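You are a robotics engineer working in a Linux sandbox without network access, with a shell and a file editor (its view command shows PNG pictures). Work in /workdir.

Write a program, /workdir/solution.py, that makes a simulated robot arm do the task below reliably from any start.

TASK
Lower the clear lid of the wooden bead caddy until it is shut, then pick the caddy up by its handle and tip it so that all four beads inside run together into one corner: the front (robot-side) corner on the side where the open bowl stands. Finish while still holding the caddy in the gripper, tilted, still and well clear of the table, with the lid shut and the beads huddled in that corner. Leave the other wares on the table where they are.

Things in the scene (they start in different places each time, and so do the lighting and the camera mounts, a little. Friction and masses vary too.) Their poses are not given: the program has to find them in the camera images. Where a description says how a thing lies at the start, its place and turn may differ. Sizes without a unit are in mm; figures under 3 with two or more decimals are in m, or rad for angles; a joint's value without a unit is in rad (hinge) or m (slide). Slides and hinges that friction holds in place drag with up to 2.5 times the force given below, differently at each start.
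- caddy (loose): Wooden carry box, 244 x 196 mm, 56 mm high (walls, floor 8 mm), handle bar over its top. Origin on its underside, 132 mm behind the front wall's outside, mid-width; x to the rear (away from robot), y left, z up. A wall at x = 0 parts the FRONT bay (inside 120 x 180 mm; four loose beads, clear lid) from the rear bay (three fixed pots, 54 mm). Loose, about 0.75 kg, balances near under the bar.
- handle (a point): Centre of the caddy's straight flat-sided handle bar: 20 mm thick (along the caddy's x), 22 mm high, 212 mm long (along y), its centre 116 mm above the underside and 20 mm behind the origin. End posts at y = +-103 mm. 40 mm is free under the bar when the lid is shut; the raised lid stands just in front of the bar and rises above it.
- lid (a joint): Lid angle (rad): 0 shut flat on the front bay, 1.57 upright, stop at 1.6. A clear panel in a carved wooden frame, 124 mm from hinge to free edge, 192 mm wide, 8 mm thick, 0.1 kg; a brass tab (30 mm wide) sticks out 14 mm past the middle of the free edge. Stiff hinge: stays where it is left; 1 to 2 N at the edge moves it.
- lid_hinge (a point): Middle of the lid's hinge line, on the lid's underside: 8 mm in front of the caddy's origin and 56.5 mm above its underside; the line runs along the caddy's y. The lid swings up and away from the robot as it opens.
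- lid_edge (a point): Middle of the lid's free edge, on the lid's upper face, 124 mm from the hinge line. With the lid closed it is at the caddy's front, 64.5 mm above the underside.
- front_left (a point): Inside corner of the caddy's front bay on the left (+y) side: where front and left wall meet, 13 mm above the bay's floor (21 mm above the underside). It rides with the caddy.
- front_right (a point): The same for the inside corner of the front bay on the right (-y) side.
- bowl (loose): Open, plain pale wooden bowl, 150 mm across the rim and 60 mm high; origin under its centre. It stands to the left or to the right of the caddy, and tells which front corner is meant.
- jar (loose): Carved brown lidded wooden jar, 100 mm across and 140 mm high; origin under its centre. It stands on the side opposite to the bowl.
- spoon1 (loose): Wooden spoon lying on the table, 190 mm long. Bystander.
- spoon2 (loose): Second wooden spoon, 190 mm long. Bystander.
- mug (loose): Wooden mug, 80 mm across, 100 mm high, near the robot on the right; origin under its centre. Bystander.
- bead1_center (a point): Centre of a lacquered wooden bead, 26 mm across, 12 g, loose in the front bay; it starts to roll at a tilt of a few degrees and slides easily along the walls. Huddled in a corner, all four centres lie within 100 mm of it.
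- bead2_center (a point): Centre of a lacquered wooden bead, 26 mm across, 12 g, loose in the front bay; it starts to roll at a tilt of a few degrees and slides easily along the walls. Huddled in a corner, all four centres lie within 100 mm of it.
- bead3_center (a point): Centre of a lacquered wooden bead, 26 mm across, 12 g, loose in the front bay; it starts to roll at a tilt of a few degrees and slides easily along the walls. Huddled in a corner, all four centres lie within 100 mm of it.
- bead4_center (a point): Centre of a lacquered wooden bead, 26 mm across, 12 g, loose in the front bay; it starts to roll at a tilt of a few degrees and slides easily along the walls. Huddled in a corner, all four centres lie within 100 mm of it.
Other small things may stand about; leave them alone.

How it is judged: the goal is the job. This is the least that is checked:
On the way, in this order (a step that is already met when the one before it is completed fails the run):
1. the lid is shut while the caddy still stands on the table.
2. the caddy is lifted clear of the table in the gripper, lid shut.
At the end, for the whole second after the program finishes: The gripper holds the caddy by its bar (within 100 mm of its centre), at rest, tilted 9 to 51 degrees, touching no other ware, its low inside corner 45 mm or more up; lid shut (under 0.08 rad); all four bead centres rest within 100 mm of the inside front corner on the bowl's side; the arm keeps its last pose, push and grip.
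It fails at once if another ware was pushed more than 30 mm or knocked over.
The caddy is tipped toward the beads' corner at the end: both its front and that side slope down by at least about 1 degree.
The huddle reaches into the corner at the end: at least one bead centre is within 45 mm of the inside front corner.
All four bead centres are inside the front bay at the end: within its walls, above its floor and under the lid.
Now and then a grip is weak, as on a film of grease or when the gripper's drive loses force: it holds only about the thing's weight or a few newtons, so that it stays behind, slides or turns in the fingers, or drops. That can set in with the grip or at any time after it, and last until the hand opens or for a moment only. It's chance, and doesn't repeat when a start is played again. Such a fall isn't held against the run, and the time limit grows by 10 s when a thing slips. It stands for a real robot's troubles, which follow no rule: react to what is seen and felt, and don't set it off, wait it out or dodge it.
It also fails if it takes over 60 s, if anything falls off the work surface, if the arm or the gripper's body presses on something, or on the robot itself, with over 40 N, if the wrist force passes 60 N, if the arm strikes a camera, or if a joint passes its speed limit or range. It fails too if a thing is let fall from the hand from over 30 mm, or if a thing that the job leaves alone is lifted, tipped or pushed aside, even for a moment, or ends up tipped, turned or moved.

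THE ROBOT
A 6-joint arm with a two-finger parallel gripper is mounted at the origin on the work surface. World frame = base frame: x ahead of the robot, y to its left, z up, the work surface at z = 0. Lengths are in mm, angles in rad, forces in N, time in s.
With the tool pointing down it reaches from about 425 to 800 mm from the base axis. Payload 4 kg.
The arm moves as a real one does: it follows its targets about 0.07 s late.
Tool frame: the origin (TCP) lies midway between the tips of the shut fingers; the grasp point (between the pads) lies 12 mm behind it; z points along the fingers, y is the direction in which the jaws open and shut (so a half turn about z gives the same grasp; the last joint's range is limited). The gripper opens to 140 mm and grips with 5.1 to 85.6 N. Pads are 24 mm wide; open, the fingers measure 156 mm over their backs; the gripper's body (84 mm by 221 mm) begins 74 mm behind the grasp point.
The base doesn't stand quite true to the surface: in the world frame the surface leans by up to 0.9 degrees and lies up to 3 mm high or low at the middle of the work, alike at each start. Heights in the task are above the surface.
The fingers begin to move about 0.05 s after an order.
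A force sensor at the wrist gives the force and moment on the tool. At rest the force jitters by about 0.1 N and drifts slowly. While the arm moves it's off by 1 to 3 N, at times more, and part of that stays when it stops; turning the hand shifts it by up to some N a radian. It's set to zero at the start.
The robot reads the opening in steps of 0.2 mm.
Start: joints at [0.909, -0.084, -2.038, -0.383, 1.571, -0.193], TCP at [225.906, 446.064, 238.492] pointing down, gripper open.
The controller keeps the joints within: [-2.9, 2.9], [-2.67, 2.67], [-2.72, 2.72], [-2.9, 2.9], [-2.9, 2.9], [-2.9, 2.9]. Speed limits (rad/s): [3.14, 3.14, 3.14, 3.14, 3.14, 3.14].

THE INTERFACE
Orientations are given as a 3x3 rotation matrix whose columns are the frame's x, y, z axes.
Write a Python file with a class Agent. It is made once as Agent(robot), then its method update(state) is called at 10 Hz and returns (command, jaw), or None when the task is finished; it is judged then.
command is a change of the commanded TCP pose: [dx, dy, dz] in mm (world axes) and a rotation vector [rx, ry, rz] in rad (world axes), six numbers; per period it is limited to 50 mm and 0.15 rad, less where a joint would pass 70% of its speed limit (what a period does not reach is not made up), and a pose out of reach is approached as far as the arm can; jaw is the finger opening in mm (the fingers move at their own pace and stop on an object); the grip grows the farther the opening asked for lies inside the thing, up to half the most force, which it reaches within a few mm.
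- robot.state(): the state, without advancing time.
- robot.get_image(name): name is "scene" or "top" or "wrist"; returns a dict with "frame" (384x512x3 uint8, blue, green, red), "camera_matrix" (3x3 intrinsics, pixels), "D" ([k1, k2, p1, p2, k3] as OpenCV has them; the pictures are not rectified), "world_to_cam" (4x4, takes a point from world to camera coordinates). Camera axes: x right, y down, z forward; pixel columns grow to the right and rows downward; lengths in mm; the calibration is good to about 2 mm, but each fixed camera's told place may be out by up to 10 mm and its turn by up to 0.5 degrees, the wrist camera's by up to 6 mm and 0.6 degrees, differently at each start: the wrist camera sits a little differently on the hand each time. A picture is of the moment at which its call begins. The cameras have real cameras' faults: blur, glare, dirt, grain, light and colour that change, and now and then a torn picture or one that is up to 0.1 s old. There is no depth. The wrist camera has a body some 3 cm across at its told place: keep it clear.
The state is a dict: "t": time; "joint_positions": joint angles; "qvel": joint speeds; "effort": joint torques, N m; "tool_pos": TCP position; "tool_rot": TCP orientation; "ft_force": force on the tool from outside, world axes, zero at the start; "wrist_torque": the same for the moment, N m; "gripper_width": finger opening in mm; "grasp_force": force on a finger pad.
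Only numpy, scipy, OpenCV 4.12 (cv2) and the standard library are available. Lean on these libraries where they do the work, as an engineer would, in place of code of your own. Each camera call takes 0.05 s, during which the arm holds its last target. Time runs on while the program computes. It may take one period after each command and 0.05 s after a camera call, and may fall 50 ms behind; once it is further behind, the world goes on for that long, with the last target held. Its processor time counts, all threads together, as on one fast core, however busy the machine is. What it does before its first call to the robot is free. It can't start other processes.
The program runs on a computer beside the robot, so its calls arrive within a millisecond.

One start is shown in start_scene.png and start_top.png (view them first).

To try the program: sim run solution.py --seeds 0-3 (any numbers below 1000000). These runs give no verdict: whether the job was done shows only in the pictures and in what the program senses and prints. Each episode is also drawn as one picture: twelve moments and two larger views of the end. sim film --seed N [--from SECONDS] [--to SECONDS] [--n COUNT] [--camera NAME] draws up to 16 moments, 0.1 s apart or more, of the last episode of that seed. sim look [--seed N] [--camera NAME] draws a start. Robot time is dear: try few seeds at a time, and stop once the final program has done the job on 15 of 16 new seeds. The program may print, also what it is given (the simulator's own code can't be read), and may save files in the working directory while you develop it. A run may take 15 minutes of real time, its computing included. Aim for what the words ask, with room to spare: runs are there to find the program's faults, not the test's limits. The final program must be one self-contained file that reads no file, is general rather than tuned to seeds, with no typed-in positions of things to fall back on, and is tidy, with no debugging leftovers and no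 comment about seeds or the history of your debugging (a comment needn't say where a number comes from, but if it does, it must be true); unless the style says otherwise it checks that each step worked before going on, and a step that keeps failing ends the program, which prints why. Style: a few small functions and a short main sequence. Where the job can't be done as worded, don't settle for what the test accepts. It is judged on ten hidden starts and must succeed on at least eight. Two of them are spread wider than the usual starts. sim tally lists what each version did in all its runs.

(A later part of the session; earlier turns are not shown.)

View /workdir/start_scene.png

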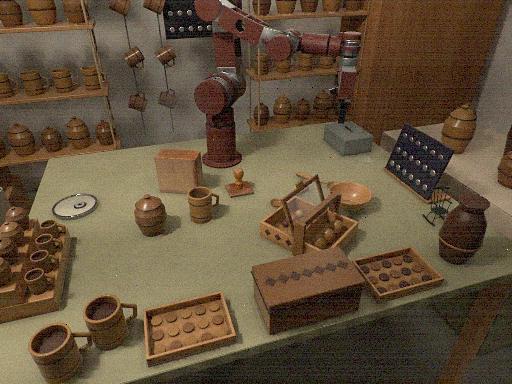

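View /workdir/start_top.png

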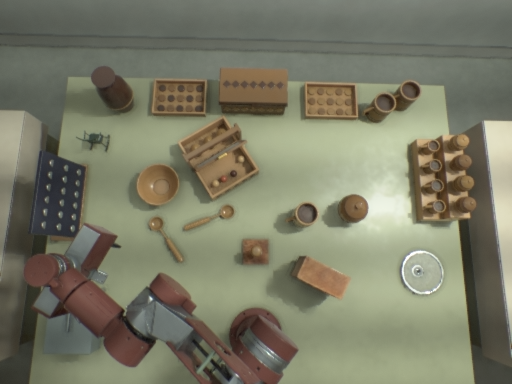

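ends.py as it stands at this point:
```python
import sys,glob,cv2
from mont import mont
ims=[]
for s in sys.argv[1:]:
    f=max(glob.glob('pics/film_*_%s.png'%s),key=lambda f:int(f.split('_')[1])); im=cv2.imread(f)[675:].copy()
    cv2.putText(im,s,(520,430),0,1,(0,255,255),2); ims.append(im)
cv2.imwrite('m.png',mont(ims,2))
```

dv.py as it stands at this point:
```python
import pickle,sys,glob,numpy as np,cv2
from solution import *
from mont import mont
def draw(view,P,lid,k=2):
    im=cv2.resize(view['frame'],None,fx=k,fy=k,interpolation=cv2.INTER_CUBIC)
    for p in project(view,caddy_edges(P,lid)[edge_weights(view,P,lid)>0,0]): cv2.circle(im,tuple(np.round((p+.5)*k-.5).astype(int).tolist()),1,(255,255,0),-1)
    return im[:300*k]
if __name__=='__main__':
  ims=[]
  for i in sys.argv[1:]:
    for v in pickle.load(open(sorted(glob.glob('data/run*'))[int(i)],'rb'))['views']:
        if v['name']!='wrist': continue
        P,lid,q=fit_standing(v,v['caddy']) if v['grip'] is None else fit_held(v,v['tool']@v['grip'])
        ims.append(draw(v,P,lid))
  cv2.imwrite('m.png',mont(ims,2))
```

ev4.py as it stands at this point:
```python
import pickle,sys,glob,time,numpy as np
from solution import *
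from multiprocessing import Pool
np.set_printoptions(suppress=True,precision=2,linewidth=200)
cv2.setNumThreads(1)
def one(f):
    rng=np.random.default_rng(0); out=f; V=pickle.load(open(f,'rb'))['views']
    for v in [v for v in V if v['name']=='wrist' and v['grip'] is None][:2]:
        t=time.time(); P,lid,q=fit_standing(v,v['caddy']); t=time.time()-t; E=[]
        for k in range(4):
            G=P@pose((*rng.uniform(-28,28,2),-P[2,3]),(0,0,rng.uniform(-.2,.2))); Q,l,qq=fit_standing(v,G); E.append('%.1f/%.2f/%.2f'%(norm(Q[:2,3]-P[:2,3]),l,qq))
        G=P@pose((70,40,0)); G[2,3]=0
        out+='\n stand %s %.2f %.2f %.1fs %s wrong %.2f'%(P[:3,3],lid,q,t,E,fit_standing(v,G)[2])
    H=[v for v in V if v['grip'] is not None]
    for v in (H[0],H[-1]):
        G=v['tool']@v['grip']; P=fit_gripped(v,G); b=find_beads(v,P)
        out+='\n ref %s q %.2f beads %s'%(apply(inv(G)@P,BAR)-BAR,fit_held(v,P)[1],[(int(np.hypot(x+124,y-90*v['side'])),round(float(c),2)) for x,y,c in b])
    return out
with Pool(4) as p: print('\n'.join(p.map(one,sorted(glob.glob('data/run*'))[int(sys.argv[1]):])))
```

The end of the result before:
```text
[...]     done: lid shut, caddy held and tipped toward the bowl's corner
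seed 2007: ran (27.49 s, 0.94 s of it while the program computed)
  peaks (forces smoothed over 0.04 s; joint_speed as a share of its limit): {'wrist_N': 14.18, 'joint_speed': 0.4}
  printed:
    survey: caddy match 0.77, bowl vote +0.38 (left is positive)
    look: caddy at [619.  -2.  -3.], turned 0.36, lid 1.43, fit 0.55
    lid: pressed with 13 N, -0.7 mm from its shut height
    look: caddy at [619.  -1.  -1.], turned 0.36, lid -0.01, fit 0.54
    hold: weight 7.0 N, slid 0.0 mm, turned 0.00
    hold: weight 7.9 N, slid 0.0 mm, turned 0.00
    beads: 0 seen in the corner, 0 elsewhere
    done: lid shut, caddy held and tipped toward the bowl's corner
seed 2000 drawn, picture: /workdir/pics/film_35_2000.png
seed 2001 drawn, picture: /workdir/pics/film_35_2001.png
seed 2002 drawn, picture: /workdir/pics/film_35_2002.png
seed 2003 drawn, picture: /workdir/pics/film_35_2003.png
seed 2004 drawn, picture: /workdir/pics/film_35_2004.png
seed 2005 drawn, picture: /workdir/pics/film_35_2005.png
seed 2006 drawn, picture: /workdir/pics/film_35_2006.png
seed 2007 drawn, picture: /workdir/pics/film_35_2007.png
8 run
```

```bash
cd /workdir; python3 ends.py $(seq 2000 2007); cp m.png m2.png; cat solution.py tail.py > dev.py; sim run dev.py --seeds 2006 | grep -E "look|hold|seed"; python3 dv.py -1;  OMP_NUM_THREADS=1 python3 ev4.py -1
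```

View /workdir/m2.png

View /workdir/m.png

```text
seed 2006: ran (29.18 s, 1.18 s of it while the program computed)
    look: caddy at [590.  33.   2.], turned 0.25, lid 1.37, fit 0.39
    look: caddy at [589.  33.   2.], turned 0.25, lid 1.49, fit 0.40
    look: caddy at [591.  33.   1.], turned 0.26, lid -0.04, fit 0.44
    hold: weight 8.1 N, slid 0.0 mm, turned 0.00
    hold: weight 8.0 N, slid 0.0 mm, turned 0.00
seed 2006 drawn, picture: /workdir/pics/film_36_2006.png
data/run_1799224039678.pkl
 stand [589.57  32.62   1.51] 1.37 0.39 1.2s ['0.3/1.49/0.42', '0.3/1.49/0.42', '0.3/1.49/0.42', '0.2/1.49/0.42'] wrong 0.20
 stand [589.15  32.57   1.3 ] 1.49 0.40 0.8s ['0.1/1.49/0.41', '0.1/1.49/0.40', '0.1/1.49/0.40', '0.0/1.49/0.41'] wrong 0.14
 ref [ 3.   -0.75  2.15] q 0.49 beads [(123, 0.37), (90, 0.23), (117, 0.1), (74, 0.1)]
 ref [ 2.89 -0.16  1.61] q 0.54 beads [(27, 0.25), (88, 0.21), (62, 0.19), (116, 0.09)]
Traceback (most recent call last):
  File "/workdir/dv.py", line 13, in <module>
    P,lid,q=fit_standing(v,v['caddy']) if v['grip'] is None else fit_held(v,v['tool']@v['grip'])
    ^^^^^^^
ValueError: not enough values to unpack (expected 3, got 2)
```

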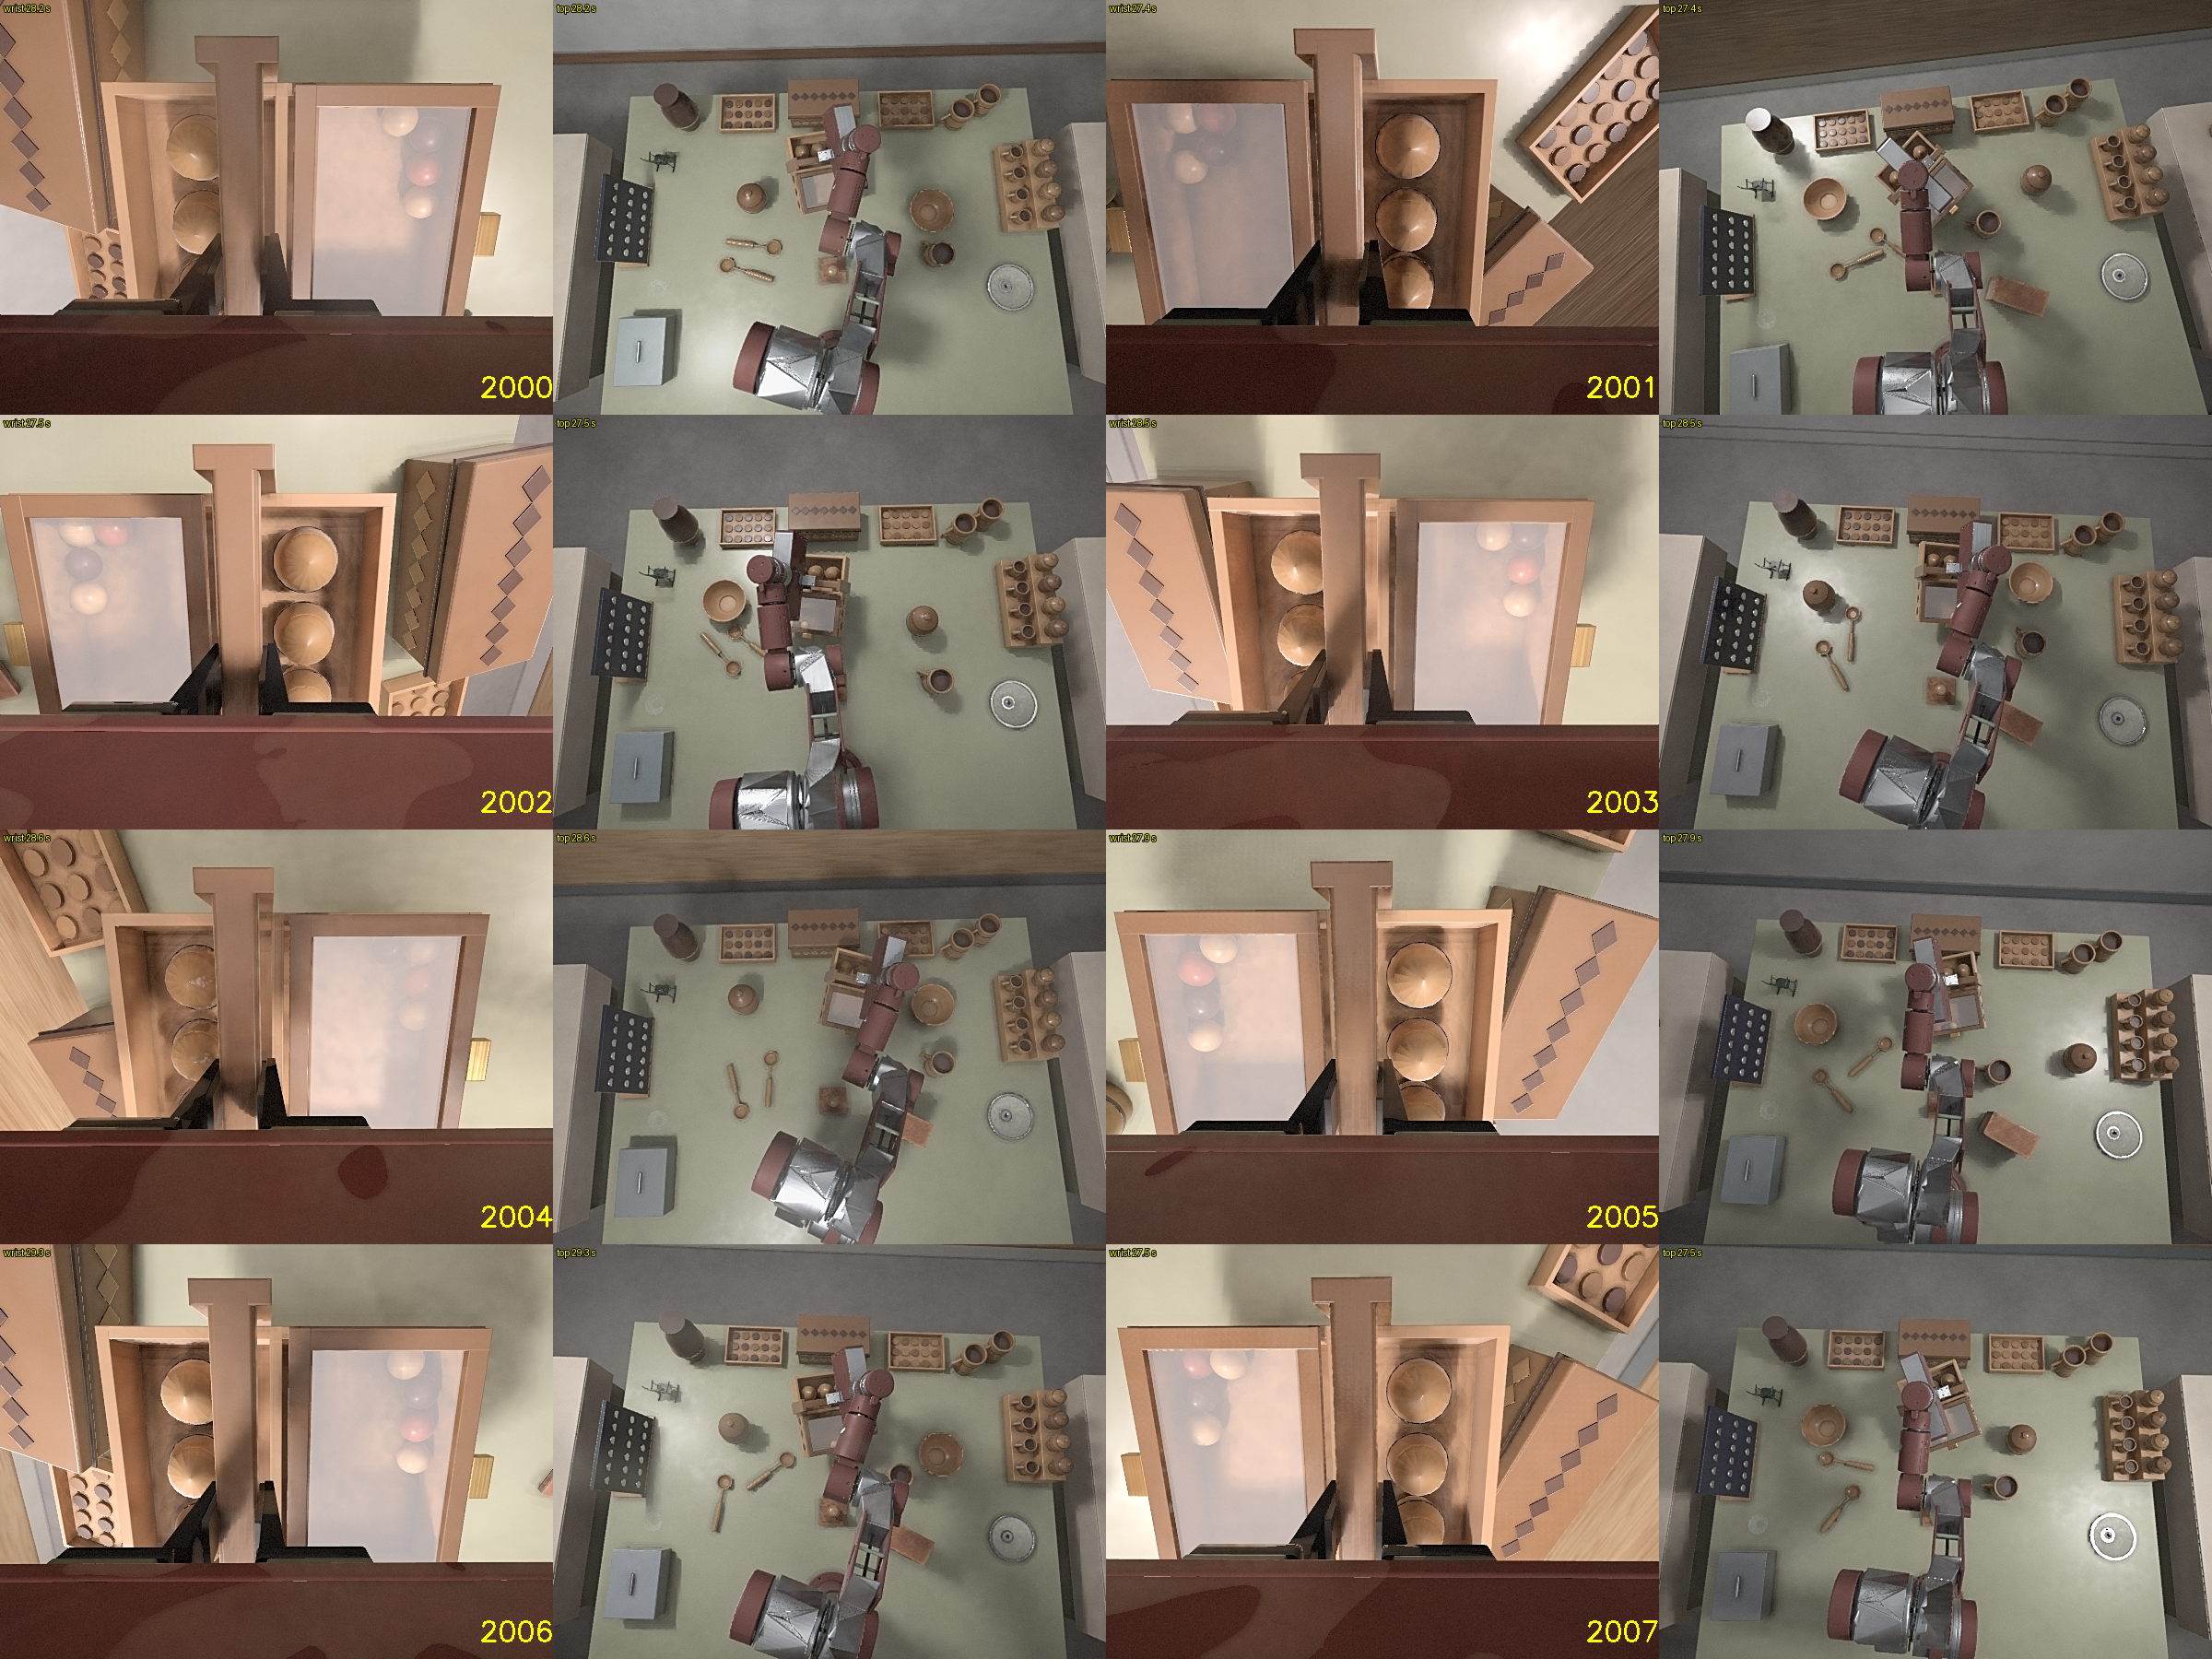

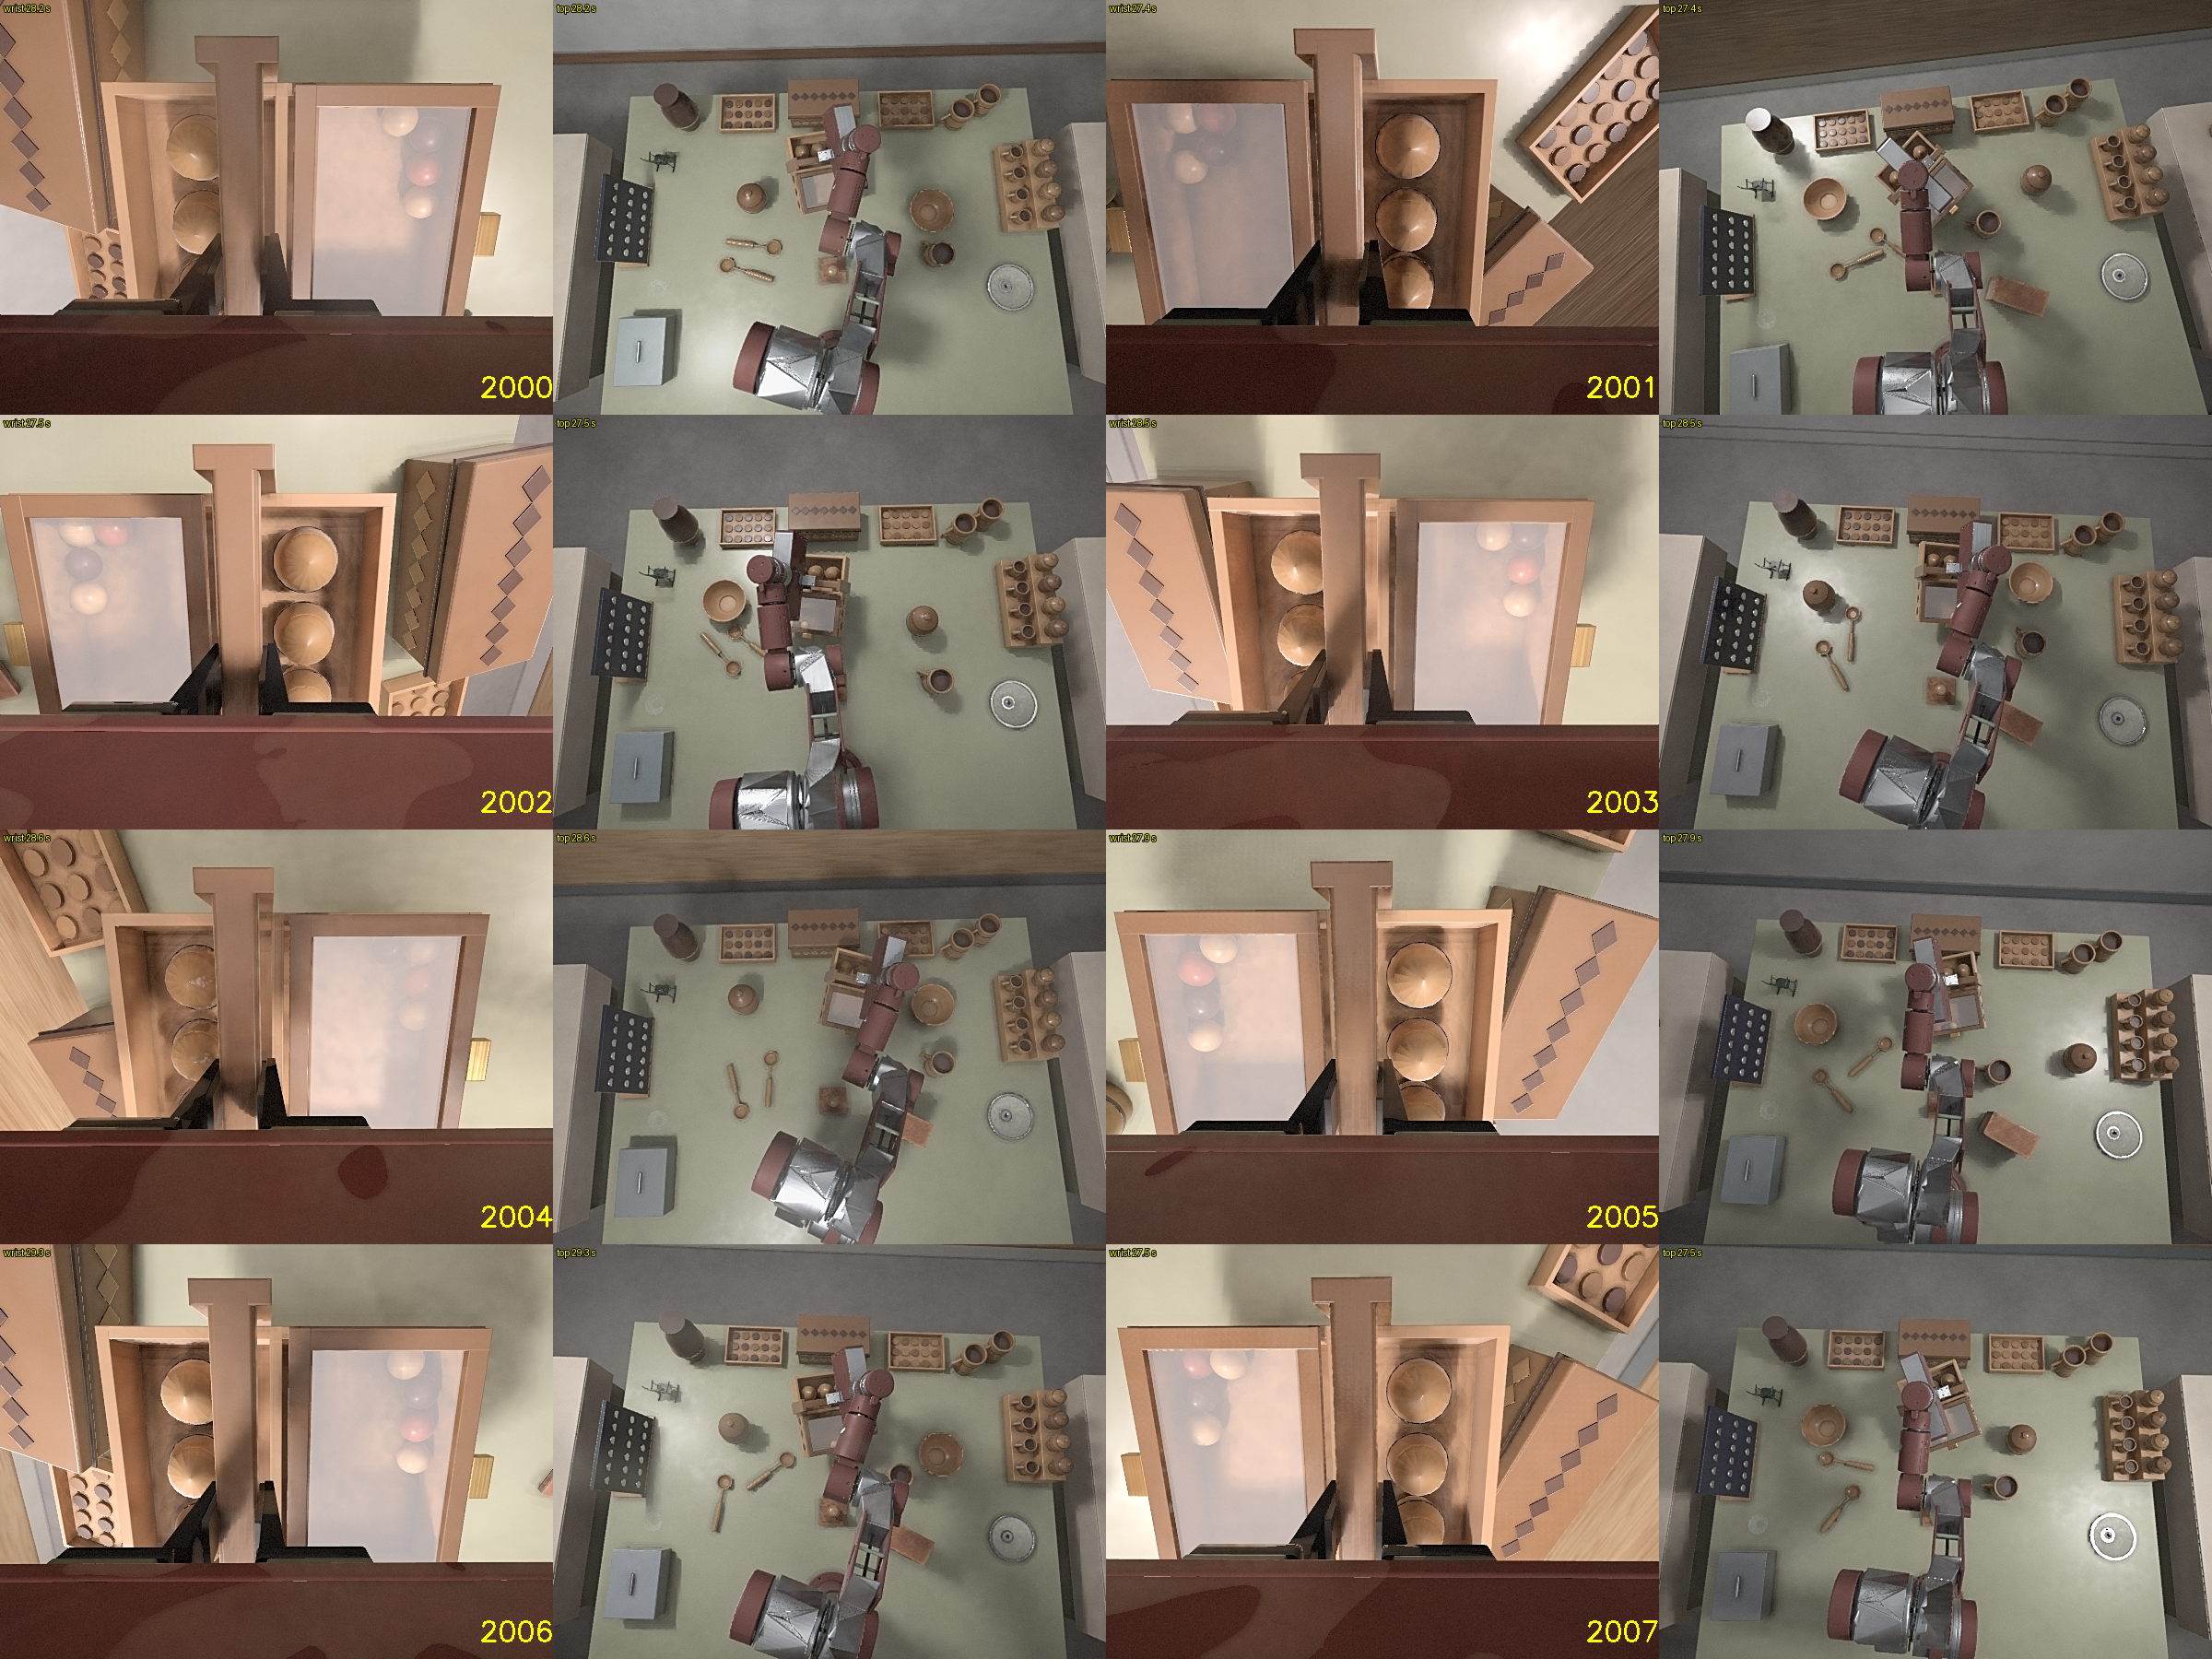

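```bash
cd /workdir; sed -i "s/else fit_held(v,v\['tool'\]@v\['grip'\])/else (fit_gripped(v,v['tool']@v['grip']),0,0)/" dv.py; python3 dv.py -1; python3 -c "
import cv2;cv2.imwrite('m.png',cv2.imread('m.png')[:1200])"
```

View /workdir/m.png

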